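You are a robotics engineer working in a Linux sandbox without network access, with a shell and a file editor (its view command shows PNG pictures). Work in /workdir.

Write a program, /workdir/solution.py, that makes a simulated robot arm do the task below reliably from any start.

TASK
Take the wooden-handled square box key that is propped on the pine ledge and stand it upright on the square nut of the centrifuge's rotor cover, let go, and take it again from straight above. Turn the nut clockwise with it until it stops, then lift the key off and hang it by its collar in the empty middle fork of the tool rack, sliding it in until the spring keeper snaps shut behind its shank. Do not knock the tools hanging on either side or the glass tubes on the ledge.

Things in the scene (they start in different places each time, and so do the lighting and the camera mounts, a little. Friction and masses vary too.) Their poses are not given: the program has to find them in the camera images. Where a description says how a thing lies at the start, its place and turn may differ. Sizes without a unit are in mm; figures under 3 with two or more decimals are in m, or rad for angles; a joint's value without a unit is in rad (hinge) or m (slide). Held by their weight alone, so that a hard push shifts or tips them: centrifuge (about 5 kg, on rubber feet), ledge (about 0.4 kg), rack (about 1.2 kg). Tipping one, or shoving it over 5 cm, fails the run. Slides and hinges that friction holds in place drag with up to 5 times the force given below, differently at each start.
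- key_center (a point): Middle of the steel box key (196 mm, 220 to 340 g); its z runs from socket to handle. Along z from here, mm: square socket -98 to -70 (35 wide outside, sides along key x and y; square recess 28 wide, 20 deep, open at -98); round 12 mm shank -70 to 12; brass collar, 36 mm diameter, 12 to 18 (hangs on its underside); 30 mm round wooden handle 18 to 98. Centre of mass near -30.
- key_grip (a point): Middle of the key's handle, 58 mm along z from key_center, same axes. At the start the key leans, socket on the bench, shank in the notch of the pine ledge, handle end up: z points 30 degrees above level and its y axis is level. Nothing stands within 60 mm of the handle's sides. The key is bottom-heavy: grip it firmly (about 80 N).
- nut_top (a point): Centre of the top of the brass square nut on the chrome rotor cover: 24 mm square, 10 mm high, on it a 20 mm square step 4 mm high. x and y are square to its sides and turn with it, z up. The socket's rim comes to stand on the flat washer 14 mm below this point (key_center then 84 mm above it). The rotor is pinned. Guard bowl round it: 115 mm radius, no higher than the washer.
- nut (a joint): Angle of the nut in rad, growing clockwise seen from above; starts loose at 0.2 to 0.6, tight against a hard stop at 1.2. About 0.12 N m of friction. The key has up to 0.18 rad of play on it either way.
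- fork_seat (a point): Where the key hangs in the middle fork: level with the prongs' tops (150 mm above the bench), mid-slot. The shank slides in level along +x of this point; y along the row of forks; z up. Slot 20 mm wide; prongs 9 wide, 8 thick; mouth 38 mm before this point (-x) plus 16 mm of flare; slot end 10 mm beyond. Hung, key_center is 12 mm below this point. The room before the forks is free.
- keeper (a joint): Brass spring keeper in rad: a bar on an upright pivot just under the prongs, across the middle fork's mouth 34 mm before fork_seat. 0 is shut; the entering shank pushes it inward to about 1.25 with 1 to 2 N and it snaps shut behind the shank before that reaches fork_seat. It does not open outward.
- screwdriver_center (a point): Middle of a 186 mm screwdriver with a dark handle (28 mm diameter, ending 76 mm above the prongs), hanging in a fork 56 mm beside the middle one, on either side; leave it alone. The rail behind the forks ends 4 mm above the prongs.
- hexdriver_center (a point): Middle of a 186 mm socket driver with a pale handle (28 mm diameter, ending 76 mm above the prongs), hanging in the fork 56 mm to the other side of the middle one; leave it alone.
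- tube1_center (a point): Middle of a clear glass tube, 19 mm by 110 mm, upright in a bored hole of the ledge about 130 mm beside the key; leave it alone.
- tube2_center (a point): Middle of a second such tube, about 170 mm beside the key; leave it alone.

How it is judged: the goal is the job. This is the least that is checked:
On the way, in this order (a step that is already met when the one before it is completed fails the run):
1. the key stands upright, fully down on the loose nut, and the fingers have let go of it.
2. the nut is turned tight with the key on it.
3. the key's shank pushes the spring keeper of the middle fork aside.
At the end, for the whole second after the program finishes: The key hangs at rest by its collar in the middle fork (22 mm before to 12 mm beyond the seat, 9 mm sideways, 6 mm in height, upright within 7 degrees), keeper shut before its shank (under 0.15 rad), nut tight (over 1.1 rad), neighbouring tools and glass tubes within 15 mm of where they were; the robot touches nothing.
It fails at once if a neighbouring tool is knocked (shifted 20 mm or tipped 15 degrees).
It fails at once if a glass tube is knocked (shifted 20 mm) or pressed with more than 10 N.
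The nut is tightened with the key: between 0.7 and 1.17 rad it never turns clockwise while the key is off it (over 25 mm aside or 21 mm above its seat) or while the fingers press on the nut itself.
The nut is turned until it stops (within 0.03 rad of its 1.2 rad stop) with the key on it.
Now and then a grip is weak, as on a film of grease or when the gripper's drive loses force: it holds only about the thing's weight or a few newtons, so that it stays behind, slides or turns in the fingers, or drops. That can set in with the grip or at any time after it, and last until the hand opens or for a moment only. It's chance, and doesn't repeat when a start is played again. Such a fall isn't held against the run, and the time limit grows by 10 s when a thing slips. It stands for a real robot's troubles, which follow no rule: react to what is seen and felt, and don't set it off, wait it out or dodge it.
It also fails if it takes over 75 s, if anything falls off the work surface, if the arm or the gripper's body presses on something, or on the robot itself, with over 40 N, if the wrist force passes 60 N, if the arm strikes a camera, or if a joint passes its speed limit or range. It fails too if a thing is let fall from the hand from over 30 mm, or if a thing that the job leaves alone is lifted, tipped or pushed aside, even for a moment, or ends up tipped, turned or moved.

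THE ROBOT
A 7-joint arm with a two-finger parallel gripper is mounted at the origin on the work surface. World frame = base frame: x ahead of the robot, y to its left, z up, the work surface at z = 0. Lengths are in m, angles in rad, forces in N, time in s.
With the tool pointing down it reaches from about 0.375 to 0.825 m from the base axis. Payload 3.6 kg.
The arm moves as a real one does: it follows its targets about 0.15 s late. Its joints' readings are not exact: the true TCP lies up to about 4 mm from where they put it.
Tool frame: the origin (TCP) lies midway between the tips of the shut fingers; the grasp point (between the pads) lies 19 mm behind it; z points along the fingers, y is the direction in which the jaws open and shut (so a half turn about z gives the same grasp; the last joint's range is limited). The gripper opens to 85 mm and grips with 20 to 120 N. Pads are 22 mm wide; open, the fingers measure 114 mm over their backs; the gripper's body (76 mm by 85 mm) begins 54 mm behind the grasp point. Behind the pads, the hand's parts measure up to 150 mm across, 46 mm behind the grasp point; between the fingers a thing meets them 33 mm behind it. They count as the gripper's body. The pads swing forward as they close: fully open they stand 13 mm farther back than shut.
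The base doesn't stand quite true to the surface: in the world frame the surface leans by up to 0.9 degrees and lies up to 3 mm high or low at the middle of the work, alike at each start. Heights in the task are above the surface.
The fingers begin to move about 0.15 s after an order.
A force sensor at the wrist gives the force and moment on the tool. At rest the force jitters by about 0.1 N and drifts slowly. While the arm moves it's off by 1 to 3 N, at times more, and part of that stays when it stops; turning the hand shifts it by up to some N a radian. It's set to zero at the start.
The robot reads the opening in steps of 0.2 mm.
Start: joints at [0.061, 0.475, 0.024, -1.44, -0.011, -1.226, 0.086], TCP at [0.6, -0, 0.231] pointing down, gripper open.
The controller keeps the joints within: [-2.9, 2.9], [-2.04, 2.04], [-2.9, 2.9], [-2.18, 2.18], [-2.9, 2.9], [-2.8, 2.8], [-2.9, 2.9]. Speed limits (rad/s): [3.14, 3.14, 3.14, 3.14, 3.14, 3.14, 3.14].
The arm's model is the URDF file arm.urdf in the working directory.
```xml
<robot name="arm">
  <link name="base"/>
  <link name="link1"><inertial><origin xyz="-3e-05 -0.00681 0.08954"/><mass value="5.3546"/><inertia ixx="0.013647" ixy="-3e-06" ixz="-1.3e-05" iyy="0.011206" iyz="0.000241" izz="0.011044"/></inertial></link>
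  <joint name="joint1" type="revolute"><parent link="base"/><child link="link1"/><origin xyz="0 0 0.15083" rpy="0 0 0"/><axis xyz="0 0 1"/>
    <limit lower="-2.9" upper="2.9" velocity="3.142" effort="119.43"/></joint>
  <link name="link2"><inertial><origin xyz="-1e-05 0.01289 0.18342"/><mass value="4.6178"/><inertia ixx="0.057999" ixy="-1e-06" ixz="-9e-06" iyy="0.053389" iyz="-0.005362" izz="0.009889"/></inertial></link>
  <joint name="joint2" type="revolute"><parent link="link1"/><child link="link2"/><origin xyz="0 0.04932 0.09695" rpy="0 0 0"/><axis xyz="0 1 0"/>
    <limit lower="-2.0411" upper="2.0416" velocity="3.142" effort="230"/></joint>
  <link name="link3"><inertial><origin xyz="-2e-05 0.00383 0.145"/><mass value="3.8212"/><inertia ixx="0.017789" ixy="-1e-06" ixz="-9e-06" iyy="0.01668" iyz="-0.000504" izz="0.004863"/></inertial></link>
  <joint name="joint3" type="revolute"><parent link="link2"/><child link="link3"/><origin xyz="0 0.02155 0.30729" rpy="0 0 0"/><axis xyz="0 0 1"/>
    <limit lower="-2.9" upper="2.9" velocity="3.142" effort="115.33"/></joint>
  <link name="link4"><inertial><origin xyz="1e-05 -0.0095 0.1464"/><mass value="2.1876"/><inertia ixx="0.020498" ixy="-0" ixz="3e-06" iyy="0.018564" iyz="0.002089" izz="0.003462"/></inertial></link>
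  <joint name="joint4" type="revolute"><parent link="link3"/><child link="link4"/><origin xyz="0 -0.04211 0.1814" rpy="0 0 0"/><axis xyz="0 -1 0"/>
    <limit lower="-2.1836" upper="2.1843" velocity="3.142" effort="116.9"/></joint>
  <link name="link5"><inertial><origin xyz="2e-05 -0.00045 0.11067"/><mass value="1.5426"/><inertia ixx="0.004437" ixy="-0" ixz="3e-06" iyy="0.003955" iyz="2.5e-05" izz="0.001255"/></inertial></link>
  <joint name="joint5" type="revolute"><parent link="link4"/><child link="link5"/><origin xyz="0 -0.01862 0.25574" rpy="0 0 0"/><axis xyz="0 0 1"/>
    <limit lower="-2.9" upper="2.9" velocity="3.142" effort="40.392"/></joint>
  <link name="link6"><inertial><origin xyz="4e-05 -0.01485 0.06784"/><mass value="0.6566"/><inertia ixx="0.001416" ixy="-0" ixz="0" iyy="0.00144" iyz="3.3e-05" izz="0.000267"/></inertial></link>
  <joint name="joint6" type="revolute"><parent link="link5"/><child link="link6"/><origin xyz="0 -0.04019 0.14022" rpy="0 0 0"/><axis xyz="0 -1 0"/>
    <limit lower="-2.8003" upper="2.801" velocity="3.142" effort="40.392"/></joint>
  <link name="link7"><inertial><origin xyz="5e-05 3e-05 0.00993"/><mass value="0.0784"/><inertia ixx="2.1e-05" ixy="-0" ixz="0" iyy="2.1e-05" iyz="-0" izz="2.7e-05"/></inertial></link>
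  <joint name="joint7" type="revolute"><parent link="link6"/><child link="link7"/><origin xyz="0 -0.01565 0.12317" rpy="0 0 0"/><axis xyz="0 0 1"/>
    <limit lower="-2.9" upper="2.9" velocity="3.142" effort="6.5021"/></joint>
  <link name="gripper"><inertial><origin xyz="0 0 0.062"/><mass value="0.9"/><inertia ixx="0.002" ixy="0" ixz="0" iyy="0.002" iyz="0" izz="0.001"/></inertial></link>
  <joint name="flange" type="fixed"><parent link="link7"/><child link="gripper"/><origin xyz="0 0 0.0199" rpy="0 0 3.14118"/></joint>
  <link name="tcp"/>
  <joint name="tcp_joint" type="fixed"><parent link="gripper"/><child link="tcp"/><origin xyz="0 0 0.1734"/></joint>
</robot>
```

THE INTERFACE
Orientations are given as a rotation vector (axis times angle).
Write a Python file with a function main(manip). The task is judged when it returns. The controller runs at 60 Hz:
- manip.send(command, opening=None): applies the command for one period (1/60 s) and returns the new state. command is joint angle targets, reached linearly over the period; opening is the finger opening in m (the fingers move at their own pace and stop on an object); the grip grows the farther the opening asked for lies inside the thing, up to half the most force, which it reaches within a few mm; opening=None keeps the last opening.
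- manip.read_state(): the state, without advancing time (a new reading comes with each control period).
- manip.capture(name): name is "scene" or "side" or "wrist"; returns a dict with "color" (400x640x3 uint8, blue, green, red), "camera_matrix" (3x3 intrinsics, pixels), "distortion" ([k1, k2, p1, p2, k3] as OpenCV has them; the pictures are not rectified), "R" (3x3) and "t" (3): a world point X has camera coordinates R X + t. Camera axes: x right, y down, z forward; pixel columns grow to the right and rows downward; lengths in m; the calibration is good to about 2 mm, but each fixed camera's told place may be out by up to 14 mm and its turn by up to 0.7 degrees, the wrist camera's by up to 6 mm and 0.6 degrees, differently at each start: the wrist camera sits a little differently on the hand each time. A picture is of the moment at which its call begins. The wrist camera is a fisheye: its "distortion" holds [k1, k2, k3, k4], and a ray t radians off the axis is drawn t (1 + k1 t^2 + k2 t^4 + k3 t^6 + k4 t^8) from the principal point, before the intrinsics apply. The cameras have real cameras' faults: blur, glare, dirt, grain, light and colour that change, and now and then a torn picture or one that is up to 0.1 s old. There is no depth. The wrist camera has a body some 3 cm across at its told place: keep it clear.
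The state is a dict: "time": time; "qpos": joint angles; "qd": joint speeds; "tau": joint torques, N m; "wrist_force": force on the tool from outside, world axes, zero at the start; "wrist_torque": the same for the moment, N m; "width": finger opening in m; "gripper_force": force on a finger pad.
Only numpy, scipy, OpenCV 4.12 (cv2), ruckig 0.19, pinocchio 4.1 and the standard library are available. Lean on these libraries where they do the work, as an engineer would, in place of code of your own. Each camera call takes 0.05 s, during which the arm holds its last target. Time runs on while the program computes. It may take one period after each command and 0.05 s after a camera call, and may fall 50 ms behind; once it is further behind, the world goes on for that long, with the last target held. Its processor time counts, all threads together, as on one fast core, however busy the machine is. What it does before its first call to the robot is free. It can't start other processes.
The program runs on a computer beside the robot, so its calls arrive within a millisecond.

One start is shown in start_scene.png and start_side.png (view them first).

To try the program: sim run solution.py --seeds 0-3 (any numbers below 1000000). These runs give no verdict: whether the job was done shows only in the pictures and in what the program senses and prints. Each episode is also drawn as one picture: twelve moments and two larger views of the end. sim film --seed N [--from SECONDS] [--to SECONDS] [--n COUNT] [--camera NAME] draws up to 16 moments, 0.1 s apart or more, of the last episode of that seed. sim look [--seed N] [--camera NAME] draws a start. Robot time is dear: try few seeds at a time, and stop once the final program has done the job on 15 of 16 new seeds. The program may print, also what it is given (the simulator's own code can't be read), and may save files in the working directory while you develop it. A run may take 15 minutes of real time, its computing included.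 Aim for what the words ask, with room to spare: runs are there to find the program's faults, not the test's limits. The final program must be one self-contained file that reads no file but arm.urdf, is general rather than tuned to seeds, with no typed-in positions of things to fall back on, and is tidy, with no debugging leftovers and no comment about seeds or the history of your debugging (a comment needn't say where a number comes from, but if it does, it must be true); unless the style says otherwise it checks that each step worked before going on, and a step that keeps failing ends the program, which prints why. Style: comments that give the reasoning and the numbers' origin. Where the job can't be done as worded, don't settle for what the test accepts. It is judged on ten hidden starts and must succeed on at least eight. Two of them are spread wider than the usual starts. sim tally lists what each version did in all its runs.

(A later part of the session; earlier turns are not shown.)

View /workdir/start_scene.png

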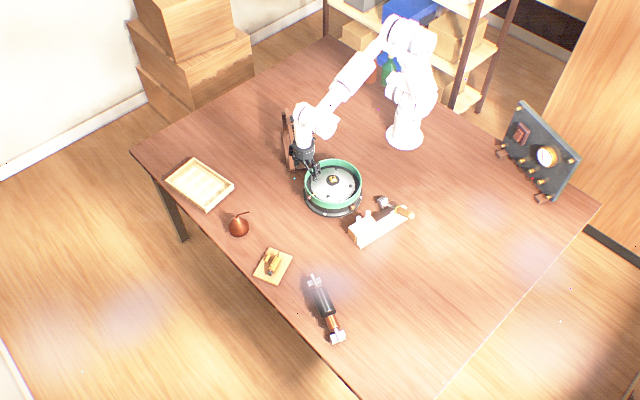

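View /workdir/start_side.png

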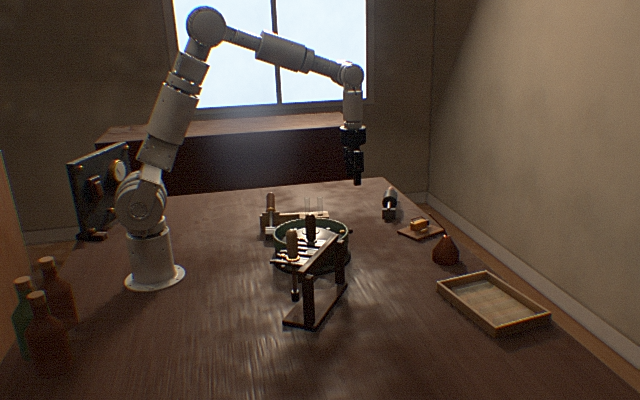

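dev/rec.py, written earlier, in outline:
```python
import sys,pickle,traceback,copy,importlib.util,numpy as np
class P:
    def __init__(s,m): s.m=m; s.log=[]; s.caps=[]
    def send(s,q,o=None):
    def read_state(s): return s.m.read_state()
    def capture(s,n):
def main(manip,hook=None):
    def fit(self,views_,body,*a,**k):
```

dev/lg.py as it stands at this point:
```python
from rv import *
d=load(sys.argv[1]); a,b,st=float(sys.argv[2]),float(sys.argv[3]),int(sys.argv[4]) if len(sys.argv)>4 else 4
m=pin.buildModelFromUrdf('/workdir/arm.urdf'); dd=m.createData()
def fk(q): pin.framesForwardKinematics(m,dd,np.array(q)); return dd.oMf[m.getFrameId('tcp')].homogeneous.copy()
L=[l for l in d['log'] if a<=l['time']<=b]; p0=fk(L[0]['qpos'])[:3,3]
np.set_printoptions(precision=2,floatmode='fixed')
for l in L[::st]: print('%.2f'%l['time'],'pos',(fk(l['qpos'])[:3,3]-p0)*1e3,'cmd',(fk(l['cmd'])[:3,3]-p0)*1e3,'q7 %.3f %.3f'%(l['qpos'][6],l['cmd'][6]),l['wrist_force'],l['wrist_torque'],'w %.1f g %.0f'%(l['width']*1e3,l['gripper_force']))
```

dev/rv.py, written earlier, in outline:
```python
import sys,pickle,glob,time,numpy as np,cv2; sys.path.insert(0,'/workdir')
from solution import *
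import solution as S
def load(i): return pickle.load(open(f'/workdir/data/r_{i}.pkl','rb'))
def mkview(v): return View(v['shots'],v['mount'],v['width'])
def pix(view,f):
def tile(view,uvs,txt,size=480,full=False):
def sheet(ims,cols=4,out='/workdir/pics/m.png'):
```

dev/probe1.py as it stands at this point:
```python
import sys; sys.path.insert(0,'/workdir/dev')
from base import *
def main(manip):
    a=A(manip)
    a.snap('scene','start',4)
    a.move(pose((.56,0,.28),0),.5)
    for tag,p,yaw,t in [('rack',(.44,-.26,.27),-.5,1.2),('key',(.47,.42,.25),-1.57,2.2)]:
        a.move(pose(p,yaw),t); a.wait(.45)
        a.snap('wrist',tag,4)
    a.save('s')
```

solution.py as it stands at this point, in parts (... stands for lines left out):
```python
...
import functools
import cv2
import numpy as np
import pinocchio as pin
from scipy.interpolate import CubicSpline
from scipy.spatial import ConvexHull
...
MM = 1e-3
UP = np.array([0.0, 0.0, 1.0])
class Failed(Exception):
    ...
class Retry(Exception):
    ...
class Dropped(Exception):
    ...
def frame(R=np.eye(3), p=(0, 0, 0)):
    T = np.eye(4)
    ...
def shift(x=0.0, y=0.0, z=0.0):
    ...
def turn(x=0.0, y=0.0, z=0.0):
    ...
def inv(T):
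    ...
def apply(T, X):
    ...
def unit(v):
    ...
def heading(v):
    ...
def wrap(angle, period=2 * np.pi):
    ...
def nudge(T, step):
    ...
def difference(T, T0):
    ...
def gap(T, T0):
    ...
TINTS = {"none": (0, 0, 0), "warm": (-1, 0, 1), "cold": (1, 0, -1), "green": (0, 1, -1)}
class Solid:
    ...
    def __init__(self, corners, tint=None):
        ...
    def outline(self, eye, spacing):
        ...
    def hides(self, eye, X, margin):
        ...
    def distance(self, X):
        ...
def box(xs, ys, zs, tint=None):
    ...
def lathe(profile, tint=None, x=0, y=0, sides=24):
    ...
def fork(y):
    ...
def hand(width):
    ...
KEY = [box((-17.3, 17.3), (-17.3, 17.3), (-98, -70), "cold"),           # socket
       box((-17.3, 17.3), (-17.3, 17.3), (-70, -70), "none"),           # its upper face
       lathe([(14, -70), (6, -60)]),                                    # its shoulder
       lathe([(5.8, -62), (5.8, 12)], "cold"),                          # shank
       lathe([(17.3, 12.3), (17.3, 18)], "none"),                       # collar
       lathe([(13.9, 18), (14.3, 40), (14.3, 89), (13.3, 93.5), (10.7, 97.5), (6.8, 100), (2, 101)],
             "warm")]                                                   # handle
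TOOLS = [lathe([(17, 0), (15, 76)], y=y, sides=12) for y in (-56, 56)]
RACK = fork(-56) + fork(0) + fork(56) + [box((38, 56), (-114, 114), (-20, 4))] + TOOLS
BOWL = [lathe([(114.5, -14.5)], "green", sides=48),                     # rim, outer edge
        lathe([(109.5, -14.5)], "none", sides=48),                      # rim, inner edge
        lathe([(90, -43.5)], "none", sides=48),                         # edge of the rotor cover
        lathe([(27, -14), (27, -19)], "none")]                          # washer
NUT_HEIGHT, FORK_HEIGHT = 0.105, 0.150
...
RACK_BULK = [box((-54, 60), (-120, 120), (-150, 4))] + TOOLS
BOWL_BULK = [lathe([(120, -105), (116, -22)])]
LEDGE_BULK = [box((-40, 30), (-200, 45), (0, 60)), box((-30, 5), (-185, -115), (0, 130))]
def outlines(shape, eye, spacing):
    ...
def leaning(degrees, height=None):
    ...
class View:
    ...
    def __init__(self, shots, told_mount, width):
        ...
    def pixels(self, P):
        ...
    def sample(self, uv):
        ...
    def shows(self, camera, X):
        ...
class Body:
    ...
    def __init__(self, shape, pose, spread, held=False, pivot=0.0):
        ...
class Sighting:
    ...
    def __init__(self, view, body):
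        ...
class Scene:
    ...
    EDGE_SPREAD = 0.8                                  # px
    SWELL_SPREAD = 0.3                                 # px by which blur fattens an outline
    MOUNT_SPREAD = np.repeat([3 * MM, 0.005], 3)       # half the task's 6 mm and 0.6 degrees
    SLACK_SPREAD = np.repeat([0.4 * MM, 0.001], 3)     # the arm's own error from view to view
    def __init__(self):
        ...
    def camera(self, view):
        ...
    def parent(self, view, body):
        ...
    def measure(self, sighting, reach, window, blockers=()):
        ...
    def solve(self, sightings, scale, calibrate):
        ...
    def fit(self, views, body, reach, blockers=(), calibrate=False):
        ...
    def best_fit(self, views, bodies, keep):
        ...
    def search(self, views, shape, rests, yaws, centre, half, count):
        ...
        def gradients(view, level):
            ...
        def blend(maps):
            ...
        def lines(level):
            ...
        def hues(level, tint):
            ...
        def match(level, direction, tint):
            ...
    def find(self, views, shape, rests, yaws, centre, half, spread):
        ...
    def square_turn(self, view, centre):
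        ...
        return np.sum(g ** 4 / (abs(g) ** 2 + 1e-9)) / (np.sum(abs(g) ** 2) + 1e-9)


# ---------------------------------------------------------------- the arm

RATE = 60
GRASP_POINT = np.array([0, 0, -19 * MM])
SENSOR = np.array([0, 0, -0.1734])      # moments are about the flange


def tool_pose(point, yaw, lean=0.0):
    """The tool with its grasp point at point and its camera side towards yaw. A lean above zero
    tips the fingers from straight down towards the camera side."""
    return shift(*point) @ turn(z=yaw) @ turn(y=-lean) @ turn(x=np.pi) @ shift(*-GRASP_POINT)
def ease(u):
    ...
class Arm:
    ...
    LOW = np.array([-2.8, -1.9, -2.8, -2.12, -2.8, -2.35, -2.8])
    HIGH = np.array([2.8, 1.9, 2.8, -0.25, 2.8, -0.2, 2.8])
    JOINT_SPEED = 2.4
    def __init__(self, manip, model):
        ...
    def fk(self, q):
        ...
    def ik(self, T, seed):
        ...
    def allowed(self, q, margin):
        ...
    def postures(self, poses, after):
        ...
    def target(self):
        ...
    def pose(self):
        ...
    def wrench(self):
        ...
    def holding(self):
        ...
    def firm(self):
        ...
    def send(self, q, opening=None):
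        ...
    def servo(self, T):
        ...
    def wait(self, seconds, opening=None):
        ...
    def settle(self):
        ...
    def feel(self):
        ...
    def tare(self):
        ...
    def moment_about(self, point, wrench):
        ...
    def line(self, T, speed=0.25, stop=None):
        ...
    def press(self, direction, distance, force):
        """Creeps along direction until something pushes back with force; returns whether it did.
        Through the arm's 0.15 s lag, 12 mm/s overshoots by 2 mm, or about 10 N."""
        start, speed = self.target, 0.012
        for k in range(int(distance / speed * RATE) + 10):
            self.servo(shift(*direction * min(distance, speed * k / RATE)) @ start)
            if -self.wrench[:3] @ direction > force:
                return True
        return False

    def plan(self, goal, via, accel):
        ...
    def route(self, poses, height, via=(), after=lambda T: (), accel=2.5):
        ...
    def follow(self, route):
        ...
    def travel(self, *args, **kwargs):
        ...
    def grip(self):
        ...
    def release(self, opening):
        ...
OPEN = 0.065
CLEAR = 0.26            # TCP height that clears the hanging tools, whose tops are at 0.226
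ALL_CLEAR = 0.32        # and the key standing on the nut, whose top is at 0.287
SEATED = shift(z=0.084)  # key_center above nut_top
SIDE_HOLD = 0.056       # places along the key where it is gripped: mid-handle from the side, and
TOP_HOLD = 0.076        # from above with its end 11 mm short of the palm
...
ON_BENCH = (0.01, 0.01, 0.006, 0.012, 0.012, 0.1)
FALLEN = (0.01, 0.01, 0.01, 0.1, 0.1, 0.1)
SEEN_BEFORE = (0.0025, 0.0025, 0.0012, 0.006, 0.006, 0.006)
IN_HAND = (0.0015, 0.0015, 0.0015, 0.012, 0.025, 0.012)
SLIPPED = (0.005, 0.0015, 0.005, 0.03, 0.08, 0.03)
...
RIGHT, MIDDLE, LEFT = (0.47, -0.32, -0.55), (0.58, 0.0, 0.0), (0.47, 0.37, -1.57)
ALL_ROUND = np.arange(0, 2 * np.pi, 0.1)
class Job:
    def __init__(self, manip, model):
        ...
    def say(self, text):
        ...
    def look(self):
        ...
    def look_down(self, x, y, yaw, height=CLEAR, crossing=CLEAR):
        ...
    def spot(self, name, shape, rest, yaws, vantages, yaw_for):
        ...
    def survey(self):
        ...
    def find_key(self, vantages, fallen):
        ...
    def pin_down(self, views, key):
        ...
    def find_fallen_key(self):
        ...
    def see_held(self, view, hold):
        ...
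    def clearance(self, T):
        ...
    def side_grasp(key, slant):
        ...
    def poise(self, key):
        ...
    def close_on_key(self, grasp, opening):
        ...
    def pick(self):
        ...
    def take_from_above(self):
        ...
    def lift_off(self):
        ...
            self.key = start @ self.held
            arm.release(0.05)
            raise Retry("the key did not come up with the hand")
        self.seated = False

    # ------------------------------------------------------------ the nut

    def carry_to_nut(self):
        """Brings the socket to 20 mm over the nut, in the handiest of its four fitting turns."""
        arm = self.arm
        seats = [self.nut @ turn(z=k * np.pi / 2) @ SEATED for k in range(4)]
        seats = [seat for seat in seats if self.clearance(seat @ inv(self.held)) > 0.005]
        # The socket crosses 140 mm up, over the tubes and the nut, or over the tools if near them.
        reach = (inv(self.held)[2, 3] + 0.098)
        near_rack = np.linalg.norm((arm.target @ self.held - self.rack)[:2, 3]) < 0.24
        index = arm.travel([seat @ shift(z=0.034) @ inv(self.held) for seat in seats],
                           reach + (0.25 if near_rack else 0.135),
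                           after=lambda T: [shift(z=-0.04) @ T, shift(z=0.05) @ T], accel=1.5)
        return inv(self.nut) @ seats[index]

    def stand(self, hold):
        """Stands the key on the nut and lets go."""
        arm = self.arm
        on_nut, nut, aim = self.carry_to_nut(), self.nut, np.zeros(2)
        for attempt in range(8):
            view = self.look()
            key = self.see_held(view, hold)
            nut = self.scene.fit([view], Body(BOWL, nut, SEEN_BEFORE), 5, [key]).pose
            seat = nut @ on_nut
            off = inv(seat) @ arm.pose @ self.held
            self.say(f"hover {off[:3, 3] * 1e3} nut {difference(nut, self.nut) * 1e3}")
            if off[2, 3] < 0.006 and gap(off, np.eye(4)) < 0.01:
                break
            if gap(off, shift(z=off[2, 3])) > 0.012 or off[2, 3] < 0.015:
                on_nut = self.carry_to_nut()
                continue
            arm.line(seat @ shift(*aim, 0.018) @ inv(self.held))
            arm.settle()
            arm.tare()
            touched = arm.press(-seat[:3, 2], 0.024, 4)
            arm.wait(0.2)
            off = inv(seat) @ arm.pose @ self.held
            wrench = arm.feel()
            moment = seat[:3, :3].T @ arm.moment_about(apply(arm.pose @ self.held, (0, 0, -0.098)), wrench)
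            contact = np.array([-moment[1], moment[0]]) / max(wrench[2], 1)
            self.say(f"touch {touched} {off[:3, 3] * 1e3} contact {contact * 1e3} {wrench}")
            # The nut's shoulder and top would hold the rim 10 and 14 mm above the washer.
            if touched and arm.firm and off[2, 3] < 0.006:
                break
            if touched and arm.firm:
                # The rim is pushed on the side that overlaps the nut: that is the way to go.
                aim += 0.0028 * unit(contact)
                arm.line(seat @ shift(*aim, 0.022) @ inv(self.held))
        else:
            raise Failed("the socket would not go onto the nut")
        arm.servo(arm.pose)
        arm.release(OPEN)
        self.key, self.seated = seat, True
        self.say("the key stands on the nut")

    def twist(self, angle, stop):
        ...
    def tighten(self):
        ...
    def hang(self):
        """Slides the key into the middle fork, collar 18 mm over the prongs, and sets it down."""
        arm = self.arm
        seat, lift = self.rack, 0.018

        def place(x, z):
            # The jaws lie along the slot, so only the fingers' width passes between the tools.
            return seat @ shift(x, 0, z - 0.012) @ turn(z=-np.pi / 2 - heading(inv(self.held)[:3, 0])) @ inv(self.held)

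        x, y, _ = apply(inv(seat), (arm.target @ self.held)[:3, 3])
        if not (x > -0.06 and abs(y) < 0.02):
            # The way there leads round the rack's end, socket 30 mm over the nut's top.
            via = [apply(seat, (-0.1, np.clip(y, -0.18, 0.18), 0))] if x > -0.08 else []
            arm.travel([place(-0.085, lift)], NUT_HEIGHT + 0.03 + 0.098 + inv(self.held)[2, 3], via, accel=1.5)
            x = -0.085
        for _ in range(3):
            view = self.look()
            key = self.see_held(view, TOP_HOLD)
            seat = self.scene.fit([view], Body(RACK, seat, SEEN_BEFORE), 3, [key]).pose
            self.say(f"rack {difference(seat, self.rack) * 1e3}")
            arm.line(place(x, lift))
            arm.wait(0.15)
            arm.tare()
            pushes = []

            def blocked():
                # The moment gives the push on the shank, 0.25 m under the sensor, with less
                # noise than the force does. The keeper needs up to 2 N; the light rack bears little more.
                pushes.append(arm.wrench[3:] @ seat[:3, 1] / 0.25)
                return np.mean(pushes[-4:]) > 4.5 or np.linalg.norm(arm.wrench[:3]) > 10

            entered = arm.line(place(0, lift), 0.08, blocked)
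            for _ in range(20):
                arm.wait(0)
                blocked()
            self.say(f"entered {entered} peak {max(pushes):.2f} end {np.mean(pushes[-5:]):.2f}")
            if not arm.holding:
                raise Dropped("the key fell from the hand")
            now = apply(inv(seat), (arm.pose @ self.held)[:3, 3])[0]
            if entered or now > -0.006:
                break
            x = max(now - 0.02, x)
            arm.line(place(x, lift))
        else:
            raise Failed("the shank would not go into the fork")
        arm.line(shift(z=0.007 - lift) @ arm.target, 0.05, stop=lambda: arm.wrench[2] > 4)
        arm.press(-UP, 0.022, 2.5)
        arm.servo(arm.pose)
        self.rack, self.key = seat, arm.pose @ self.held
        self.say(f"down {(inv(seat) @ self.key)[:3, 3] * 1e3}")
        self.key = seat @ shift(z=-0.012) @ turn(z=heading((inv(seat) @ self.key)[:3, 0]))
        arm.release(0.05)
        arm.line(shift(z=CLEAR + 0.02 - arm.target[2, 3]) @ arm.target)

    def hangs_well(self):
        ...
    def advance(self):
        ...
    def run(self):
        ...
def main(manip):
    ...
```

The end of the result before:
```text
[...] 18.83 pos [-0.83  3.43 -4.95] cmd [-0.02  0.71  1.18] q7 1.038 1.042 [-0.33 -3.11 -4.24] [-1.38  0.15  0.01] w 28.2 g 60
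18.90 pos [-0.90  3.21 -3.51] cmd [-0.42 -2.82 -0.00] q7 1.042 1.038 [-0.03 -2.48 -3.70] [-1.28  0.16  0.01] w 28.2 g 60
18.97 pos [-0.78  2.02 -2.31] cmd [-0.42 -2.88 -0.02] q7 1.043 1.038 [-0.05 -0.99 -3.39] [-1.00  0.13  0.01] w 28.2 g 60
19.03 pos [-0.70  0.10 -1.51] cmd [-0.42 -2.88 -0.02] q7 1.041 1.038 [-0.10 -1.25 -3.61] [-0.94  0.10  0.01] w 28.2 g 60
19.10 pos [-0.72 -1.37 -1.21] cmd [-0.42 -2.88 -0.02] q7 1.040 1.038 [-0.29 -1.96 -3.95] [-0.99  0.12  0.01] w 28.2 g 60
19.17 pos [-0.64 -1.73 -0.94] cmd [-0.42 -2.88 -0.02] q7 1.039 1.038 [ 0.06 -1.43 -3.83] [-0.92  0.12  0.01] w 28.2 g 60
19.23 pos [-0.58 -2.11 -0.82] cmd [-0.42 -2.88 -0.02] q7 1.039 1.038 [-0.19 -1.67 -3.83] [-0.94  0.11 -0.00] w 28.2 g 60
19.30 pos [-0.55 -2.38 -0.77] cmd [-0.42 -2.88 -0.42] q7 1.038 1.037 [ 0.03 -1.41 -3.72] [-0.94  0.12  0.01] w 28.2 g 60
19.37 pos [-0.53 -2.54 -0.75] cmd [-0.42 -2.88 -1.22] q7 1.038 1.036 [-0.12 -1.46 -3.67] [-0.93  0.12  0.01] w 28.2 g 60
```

```bash
cd /workdir; python3 - <<'E'
s=open('solution.py').read()
s=s.replace('''        """Creeps along direction until something pushes back with force; returns whether it did.
        Through the arm's 0.15 s lag, 12 mm/s overshoots by 2 mm, or about 10 N."""''','''        """Creeps along direction until something pushes back with force and keeps doing so, which
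        a graze does not. Through the arm's 0.15 s lag, 12 mm/s overshoots by 2 mm, or about 10 N."""''')
s=s.replace('''            if -self.wrench[:3] @ direction > force:
                return True
''','''            if -self.wrench[:3] @ direction > force:
                self.wait(0.2)
                if -self.feel()[:3] @ direction > force:
                    return True
''')
s=s.replace('''            touched = arm.press(-seat[:3, 2], 0.024, 4)
            arm.wait(0.2)
''','''            touched = arm.press(-seat[:3, 2], 0.025, 4)
''')
s=s.replace("SENSOR = np.array([0, 0, -0.1734])      # moments are about the flange","SENSOR = np.array([0, 0, -0.19])        # the point moments are about, from trial touches on the nut")
s=s.replace('''        arm.line(shift(z=0.007 - lift) @ arm.target''','''        if np.mean(pushes[-5:]) > 0.7:
            # The keeper has not yet let go of the shank: go on until it does or the slot ends.
            for _ in range(25):
                arm.servo(shift(*seat[:3, 0] * 0.2 * MM) @ arm.target)
                if blocked() or np.mean(pushes[-4:]) < 0.4:
                    break
        arm.line(shift(z=0.007 - lift) @ arm.target''')
open('solution.py','w').write(s)
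E
cat > dev/inj.py <<'E'
import sys,json; sys.path.insert(0,'/workdir/dev')
import rec,numpy as np
def hook(p,S):
    specs=json.load(open('/workdir/dev/inj.json')); st=p.read_state()
    send=p.send; z=dict(t0=None,cmd=0.085,spec=None)
    def s2(q,o=None):
        if o is not None: z['cmd']=o
        if z['spec'] is None and p.log:
            i=str(abs(int(p.log[0]['qpos'][0]*1e7))%100000); z['spec']=sp=specs.get(i,specs['*']); name=sp[0]; f=getattr(S.Job,name)
            def w(self,*a,**k):
                if z['t0'] is None: z['t0']=p.log[-1]['time']+sp[1]; print('INJECT',sp,'at',round(z['t0'],1))
                return f(self,*a,**k)
            setattr(S.Job,name,w)
        if z['t0'] is not None and z['t0']<=p.log[-1]['time']<z['t0']+z['spec'][3] and z['cmd']==0: return send(q,z['spec'][2])
        return send(q,z['cmd'])
    p.send=s2
def main(manip): rec.main(manip,hook)
E
cat > dev/inj.json <<'E'
{"*":["carry_to_nut",0.9,0.0302,0.8],"69517":["carry_to_nut",0.3,0.0302,0.8],"69355":["carry_to_nut",0.9,0.0302,0.8],"69439":["carry_to_nut",1.4,0.0302,0.8],"69508":["hang",0.7,0.0302,0.8]}
E
sim run dev/inj.py --seeds 1,3,6,11 2>&1 | grep -vE "rack \[.*merit|centrifuge \[|found the"
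```

```text
seed 1: ran (64.62 s, 3.47 s of it while the program computed)
  peaks (forces smoothed over 0.04 s; joint_speed as a share of its limit): {'wrist_N': 9.72, 'joint_speed': 0.76}
  printed:
      9.3 s  key? [0.488 0.35  0.061] [-0.123  0.856  0.502] merit 1.63 support 0.66
     10.8 s  key [0.487 0.349 0.062] [-0.118  0.856  0.503] merit 1.70 support 0.65 gap 0.002
     13.1 s  lifted -3.38 moment 3.64
     13.1 s  took the key from the side
     15.3 s  held 0.67 [-0.701  0.559 -1.301  6.074  4.731 -0.276] other 0.67 gap 0.001
     15.3 s  hover [ 3.319  0.654 36.237] nut [ 0.901 -0.903 -0.001  2.115  1.962 -0.132]
     18.3 s  touch True [ 0.293  0.204 -0.186] contact [  9.8  -10.25] [-0.267 -0.961 10.764  1.292  0.276  0.042]
     18.6 s  the key stands on the nut
     20.2 s  standing 0.66 [ 2.491  0.912 -0.693 -0.349  0.033  5.473]
     21.6 s  took the key from above
     24.4 s  torque [-4.213 -0.73  -5.608 -0.363 -0.105  1.372]
     24.9 s  the nut is tight (1.4 N m against its stop)
    INJECT ['hang', 0.7, 0.0302, 0.8] at 26.6
     27.6 s  held 0.35 [  2.862   2.835   0.26  -17.616  15.466  -3.61 ] other 0.41 gap 0.028
     27.6 s  the key has moved in the fingers
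     27.6 s  rack [-0.638  0.322 -0.149 -1.921 -4.49  -5.547]
     30.7 s  entered True peak 0.12 end 0.01
     30.7 s  the key fell from the hand; looking for it
     33.0 s  standing? [ 0.463 -0.291  0.101] 0.29
     33.0 s  key? [ 0.377 -0.37   0.098] [-0.458 -0.812 -0.363] merit 1.40 support 0.41
     36.5 s  key [ 0.375 -0.403  0.028] [-0.615 -0.777  0.139] merit 1.42 support 0.50 gap 0.124
     38.1 s  key [ 0.371 -0.407  0.033] [-0.598 -0.785  0.161] merit 1.35 support 0.46 gap 0.008
     40.9 s  lifted -2.01 moment 1.33
     40.9 s  took the key from the side
     44.1 s  held 0.54 [ 0.303 -0.386  2.163 -6.945 -8.937 -2.98 ] other 0.59 gap 0.008
     44.1 s  hover [ 4.281  2.179 33.315] nut [-1.255  0.476 -0.911  3.381 14.251  0.304]
     46.1 s  touch True [ 0.445  0.011 11.145] contact [16.908  0.258] [ 0.302 -0.056 10.56  -1.026  1.156  0.066]
     46.7 s  held 0.57 [ 0.16   0.187  1.277 -5.074 -3.154 -3.203] other 0.59 gap 0.005
     46.7 s  hover [ 4.057 -1.167 19.667] nut [-1.018  0.494 -1.094  4.03  18.395  0.276]
     49.6 s  touch True [3.787 0.193 1.245] contact [20.124  5.743] [ 0.174  0.354 10.151 -0.935  1.154 -0.007]
     49.9 s  the key stands on the nut
     51.6 s  standing 0.58 [ 1.124 -0.335 -0.569  4.007  4.768 18.256]
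     53.0 s  took the key from above
     55.7 s  held 0.71 [ 0.087  1.08   0.769  7.718 -4.98  -7.442] other 0.72 gap 0.004
     55.7 s  rack [-0.603  0.335 -0.177 -1.51  -5.431 -4.471]
     58.7 s  entered True peak 2.09 end -0.03
     60.3 s  down [ -0.153   0.1   -14.721]
     62.8 s  hung 0.53 [  0.067  -2.18  -12.166] rack 0.66
     62.8 s  done: the key hangs in the middle fork
    /workdir/data/r_69508.pkl end 62.8
seed 3: ran (50.43 s, 3.1 s of it while the program computed)
  peaks (forces smoothed over 0.04 s; joint_speed as a share of its limit): {'wrist_N': 12.79, 'joint_speed': 0.77}
  printed:
      9.8 s  key? [0.478 0.42  0.062] [0.262 0.827 0.497] merit 1.74 support 0.75
     11.2 s  key [0.477 0.419 0.064] [0.264 0.824 0.501] merit 1.75 support 0.74 gap 0.003
     13.4 s  lifted -2.83 moment 3.73
     13.4 s  took the key from the side
    INJECT ['carry_to_nut', 0.3, 0.0302, 0.8] at 13.7
     15.8 s  the key fell from the hand; looking for it
     18.1 s  standing? [0.511 0.197 0.103] 0.23
     18.1 s  key? [0.462 0.375 0.115] [0.289 0.91  0.298] merit 1.33 support 0.45
     21.4 s  key [0.477 0.424 0.066] [0.278 0.82  0.5  ] merit 1.72 support 0.67 gap 0.091
     23.4 s  key [0.476 0.424 0.059] [0.281 0.838 0.468] merit 1.78 support 0.75 gap 0.011
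     26.0 s  lifted -3.12 moment 4.23
     26.0 s  took the key from the side
     28.3 s  held 0.73 [ -2.405   1.003   1.2    -1.968 -67.958  -8.062] other 0.74 gap 0.009
     28.3 s  hover [ 5.979  0.524 37.386] nut [ 0.043 -1.155 -1.474 -6.584 -5.16  -0.307]
     29.6 s  held 0.69 [ 0.105 -0.196 -1.464 -4.716 -8.642 -4.644] other 0.70 gap 0.005
     29.6 s  hover [-3.763 -1.641 39.005] nut [-0.106 -0.762 -1.879 -9.702 -6.113  0.002]
     32.5 s  touch True [ 0.857 -0.072  1.258] contact [-15.848 -13.537] [-0.841 -0.218 10.621  1.039 -0.056  0.054]
     32.8 s  the key stands on the nut
     34.4 s  standing 0.60 [ 0.296  2.012 -0.234 -5.821  2.323  2.625]
     35.8 s  took the key from above
     38.6 s  torque [ 1.502 -1.591 -8.269 -0.03  -0.558  1.362]
     39.1 s  the nut is tight (1.4 N m against its stop)
     41.7 s  held 0.72 [ 0.108  0.234 -0.175  7.59   4.043  0.026] other 0.72 gap 0.000
     41.7 s  rack [-0.478  0.388  0.63  -2.639 -3.013 -3.895]
     44.7 s  entered True peak 2.00 end -0.01
     46.3 s  down [ -0.162   0.161 -13.997]
     48.7 s  hung 0.61 [  0.48    0.314 -12.589] rack 0.65
     48.7 s  done: the key hangs in the middle fork
    /workdir/data/r_69517.pkl end 48.7
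seed 6: ran (38.53 s, 1.48 s of it while the program computed)
  peaks (forces smoothed over 0.04 s; joint_speed as a share of its limit): {'wrist_N': 12.53, 'joint_speed': 0.76}
  printed:
      9.7 s  key? [0.491 0.399 0.064] [-0.02   0.865  0.501] merit 1.43 support 0.59
     11.2 s  key [0.49  0.398 0.064] [-0.018  0.862  0.506] merit 1.55 support 0.62 gap 0.001
     13.4 s  lifted -3.14 moment 3.30
     13.4 s  took the key from the side
    INJECT ['carry_to_nut', 1.4, 0.0302, 0.8] at 14.8
     15.5 s  held 0.32 [-1.695 -0.079 -2.256 13.77  18.491 -8.388] other 0.49 gap 0.029
     15.5 s  the key has moved in the fingers
     15.5 s  hover [-2.107 -0.603 11.66 ] nut [ 0.189 -3.135 -0.591 -5.074 -7.251  0.636]
     17.0 s  held 0.57 [ -0.446  -0.004   0.923   1.221  -7.196 -12.155] other 0.58 gap 0.001
     17.0 s  hover [ 3.931  0.104 35.442] nut [ 0.387 -3.099 -1.034 -7.301 -9.725  0.515]
     20.1 s  touch True [ 1.202 -0.132 -1.861] contact [-21.821 -14.157] [-0.55   0.105 10.265  1.146 -0.357  0.046]
     20.4 s  the key stands on the nut
     22.0 s  standing 0.51 [-0.287 -1.531  0.461 -1.197  0.435 16.842]
     23.4 s  took the key from above
     26.1 s  torque [ 2.708 -3.682  3.212  0.006 -0.253  1.437]
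     26.7 s  the nut is tight (1.4 N m against its stop)
     29.9 s  held 0.66 [ 0.646  0.773  0.144 -1.289  4.701  8.509] other 0.68 gap 0.005
     29.9 s  rack [ 0.137  0.599  0.685 -2.355 -1.417 -1.409]
     32.8 s  entered True peak 2.15 end 0.01
     34.4 s  down [  0.438  -0.024 -13.729]
     36.9 s  hung 0.59 [  0.338   1.115 -12.824] rack 0.66
     36.9 s  done: the key hangs in the middle fork
    /workdir/data/r_69439.pkl end 36.9
seed 11: ran (46.68 s, 7.72 s of it while the program computed)
  peaks (forces smoothed over 0.04 s; joint_speed as a share of its limit): {'wrist_N': 4.94, 'joint_speed': 0.78}
  printed:
      9.5 s  key? [0.359 0.389 0.062] [0.253 0.83  0.497] merit 1.63 support 0.68
     11.0 s  key [0.358 0.389 0.059] [0.249 0.834 0.493] merit 1.71 support 0.70 gap 0.004
     13.2 s  lifted -2.27 moment 2.61
     13.2 s  took the key from the side
    INJECT ['carry_to_nut', 0.9, 0.0302, 0.8] at 14.1
     15.8 s  the key fell from the hand; looking for it
     17.7 s  standing? [0.457 0.016 0.1  ] 0.17
     17.7 s  key? [ 0.571 -0.068  0.09 ] [ 0.064 -0.881  0.468] merit 0.99 support 0.37
     20.9 s  key [ 0.569 -0.071  0.054] [ 0.07  -0.99   0.126] merit 0.96 support 0.34 gap 0.071
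     22.4 s  key [0.562 0.027 0.069] [-0.208  0.962  0.175] merit 0.81 support 0.28 gap 0.292
     26.6 s  key? [0.346 0.011 0.04 ] [-0.022  0.999 -0.048] merit 0.95 support 0.38
     28.8 s  key [ 0.362 -0.056  0.098] [-0.101 -0.981 -0.165] merit 0.83 support 0.28 gap 0.265
     30.8 s  key? [ 0.787 -0.107  0.105] [-0.562  0.482  0.672] merit 1.01 support 0.38
     32.9 s  key [ 0.797 -0.122  0.082] [-0.507  0.576  0.641] merit 0.72 support 0.30 gap 0.032
     35.2 s  key? [ 0.434 -0.529  0.056] [0.271 0.889 0.369] merit 1.04 support 0.39
     37.6 s  key [ 0.4   -0.567  0.059] [0.361 0.905 0.225] merit 0.84 support 0.38 gap 0.060
     40.1 s  key? [0.413 0.317 0.09 ] [0.429 0.648 0.629] merit 1.36 support 0.44
     42.5 s  key [0.413 0.325 0.053] [0.471 0.789 0.394] merit 1.57 support 0.60 gap 0.064
     44.3 s  key [0.412 0.326 0.05 ] [0.477 0.792 0.381] merit 1.62 support 0.62 gap 0.005
    Stopped: the key lies where the hand has no room to take it
    /workdir/data/r_69355.pkl end 44.3
seed 1 drawn, picture: /workdir/pics/film_34_1.png
seed 3 drawn, picture: /workdir/pics/film_34_3.png
seed 6 drawn, picture: /workdir/pics/film_34_6.png
seed 11 drawn, picture: /workdir/pics/film_34_11.png
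4 run
```

```bash
cd /workdir; sim film --seed 11 --from 13.8 --to 17 --n 12 --camera side; python3 dev/lg.py 69508 26.4 29 8 | cut -c1-150; python3 - <<'E'
import sys; sys.path.insert(0,'dev')
from rv import *
sheet(tiles(69508,[10,11,12,13])+tiles(69355,[7,8,9,10],full=True)+tiles(69355,[16,17,18])+tiles(69439,[7]))
E
```

View /workdir/pics/m.png

```text
picture: /workdir/pics/part_0_11.png
26.41 pos [0.00 0.00 0.00] cmd [-21.83 -60.19  -1.54] q7 1.408 1.455 [-6.80  1.00 -4.41] [ 0.16 -0.01 -0.08] w 28.7 g 60
26.54 pos [-17.33 -55.16   0.26] cmd [ -42.42 -121.94   -1.54] q7 1.452 1.502 [-7.85  0.92 -4.22] [ 0.05  0.02 -0.08] w 28.7 g 60
26.68 pos [ -37.05 -115.88    0.35] cmd [ -59.52 -173.22   -1.54] q7 1.498 1.540 [-6.89  0.30 -3.01] [-0.00  0.01 -0.09] w 28.7 g 60
26.81 pos [ -60.52 -171.93    1.17] cmd [ -69.49 -203.12   -3.24] q7 1.538 1.562 [-12.79   0.62   1.67] [-0.05  0.48 -0.09] w 30.1 g 0
26.94 pos [ -71.53 -202.23   -0.96] cmd [ -72.20 -211.25  -23.23] q7 1.561 1.569 [-10.49   4.53   2.92] [ 0.07  0.32 -0.10] w 30.1 g 0
27.07 pos [ -71.71 -214.18  -18.71] cmd [ -72.23 -211.34  -55.46] q7 1.569 1.569 [-6.98  2.76  0.85] [-0.03  0.07 -0.11] w 30.1 g 0
27.21 pos [ -71.28 -212.95  -47.78] cmd [ -72.23 -211.33  -73.56] q7 1.571 1.569 [-5.25  2.91  0.33] [ 0.03  0.03 -0.10] w 30.1 g 0
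27.34 pos [ -71.83 -212.88  -65.80] cmd [ -72.23 -211.34  -74.67] q7 1.572 1.569 [-5.88  2.34 -0.85] [ 0.03  0.04 -0.11] w 30.1 g 0
27.48 pos [ -72.38 -213.19  -71.30] cmd [ -72.23 -211.34  -74.67] q7 1.571 1.569 [-6.44  2.52 -0.26] [ 0.01  0.05 -0.10] w 30.1 g 0
27.83 pos [ -72.51 -212.22  -74.23] cmd [ -72.25 -211.31  -74.40] q7 1.570 1.569 [-6.07  2.47  0.45] [ 0.02  0.04 -0.11] w 0.0 g 0
27.97 pos [ -72.13 -210.80  -74.56] cmd [ -73.37 -209.99  -59.96] q7 1.566 1.542 [-6.17  2.29  0.14] [ 0.01  0.02 -0.10] w 0.0 g 0
28.10 pos [ -72.89 -205.07  -64.44] cmd [ -74.30 -208.90  -47.92] q7 1.542 1.521 [-5.15  3.41  0.51] [ 0.02  0.04 -0.09] w 0.0 g 0
28.23 pos [ -73.92 -207.47  -51.92] cmd [ -74.31 -208.89  -47.88] q7 1.525 1.521 [-5.81  2.23  0.67] [ 0.00  0.05 -0.09] w 0.0 g 0
28.37 pos [ -77.02 -211.94  -49.13] cmd [ -74.31 -208.89  -47.88] q7 1.521 1.521 [-6.58  1.38  0.00] [-0.05  0.10 -0.09] w 0.0 g 0
28.50 pos [ -74.09 -208.27  -48.63] cmd [ -74.01 -209.03  -47.88] q7 1.521 1.521 [-5.13  2.40  0.58] [-0.01  0.05 -0.10] w 0.0 g 0
28.63 pos [ -72.65 -206.45  -48.02] cmd [ -72.52 -209.73  -47.86] q7 1.521 1.521 [-6.57  1.53 -0.20] [-0.02  0.07 -0.10] w 0.0 g 0
28.77 pos [ -72.12 -209.11  -46.25] cmd [ -69.23 -211.28  -47.83] q7 1.521 1.521 [-6.08  2.65  0.86] [-0.00  0.08 -0.09] w 0.0 g 0
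28.90 pos [ -70.16 -213.07  -45.67] cmd [ -63.97 -213.75  -47.77] q7 1.521 1.522 [-6.87  1.17  0.35] [-0.07  0.13 -0.10] w 0.0 g 0
```

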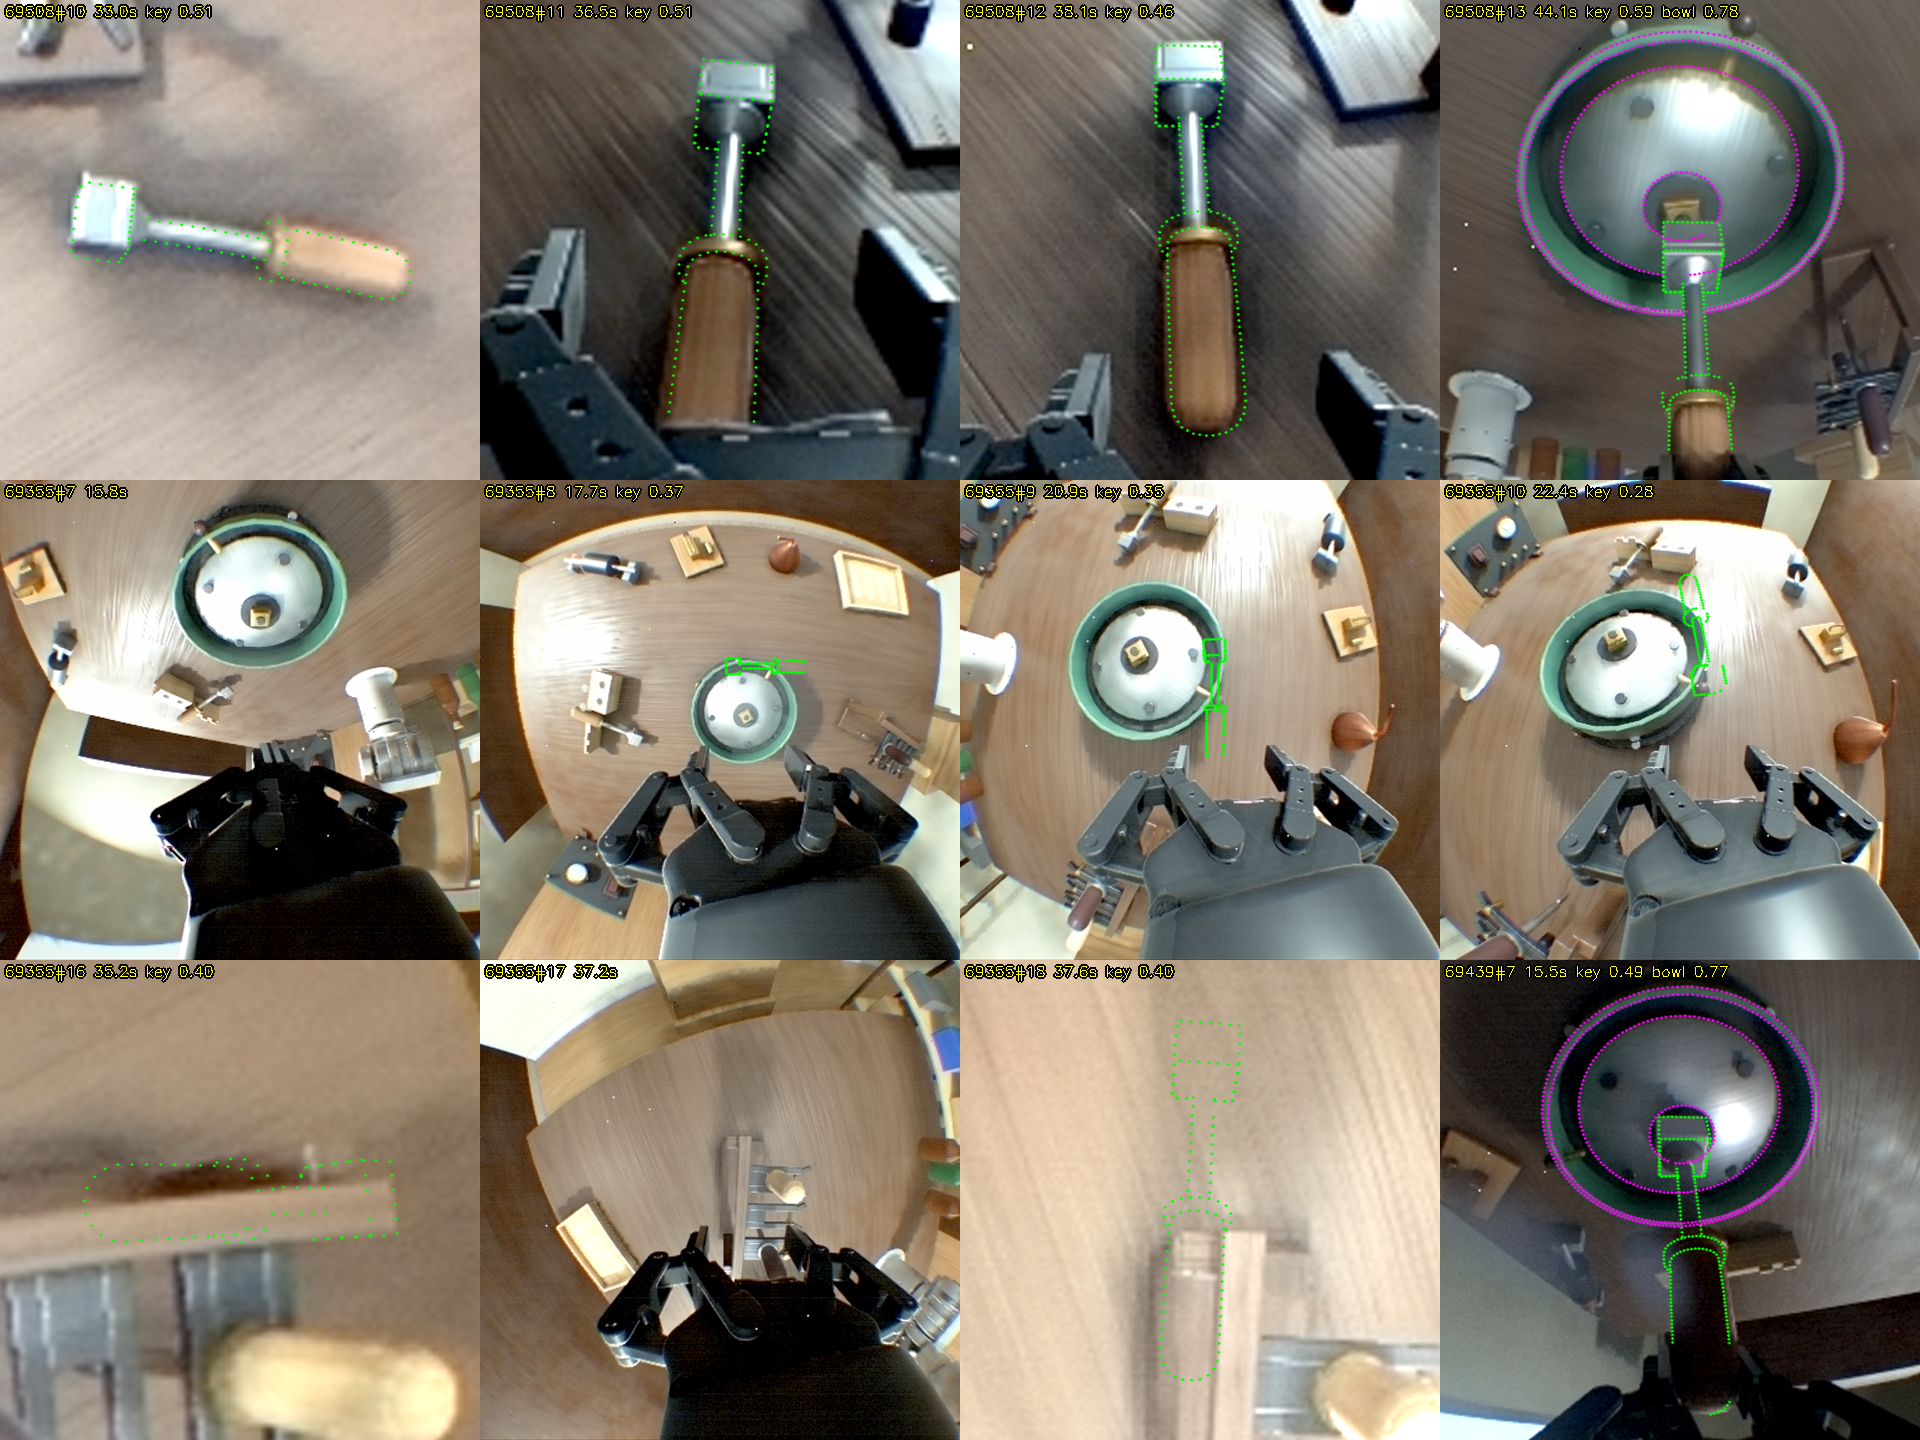

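```bash
cd /workdir; cat > dev/t3.py <<'E'
from rv import *
ims=[]
for i in (69517,):
    d=load(i); f=[f for f in d['fits'] if f['name']=='key' and f['view']==6][0]; K=f['pose']; L=shift(*K[:2,3])@turn(z=heading(K[:3,2])); print(K[:3,3])
    for k in (5,6,7):
        v=mkview(d['views'][k]); cam=v.told@f['mount']
        im=v.image.astype(np.uint8); s=3; im=cv2.resize(im,None,fx=s,fy=s,interpolation=cv2.INTER_CUBIC)
        def line(a,b,col):
            p=v.pixels(apply(inv(cam)@L,np.linspace(a,b,20)*MM)); cv2.polylines(im,[np.rint((p+.5)*s-.5).astype(np.int32)],False,col,1,cv2.LINE_AA)
        def bx(xs,ys,zs,col):
            for x in xs:
                for y in ys: line((x,y,zs[0]),(x,y,zs[1]),col)
            for z in zs:
                for x in xs: line((x,ys[0],z),(x,ys[1],z),col)
                for y in ys: line((xs[0],y,z),(xs[1],y,z),col)
        bx((2,18),(-195,40),(0,58),(0,255,0)); bx((-40,18),(-195,-100),(0,50),(255,0,0)); bx((-22,-2),(-140,-120),(50,120),(0,0,255));bx((-22,-2),(-180,-160),(50,120),(0,0,255))
        c=v.pixels(apply(inv(cam)@L,(0,-.08,.05)))*s; ims.append(cv2.getRectSubPix(im,(640,520),tuple(map(float,c))))
sheet(ims,3)
E
python3 dev/t3.py
```

View /workdir/pics/m.png

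```text
[0.477 0.419 0.064]
```

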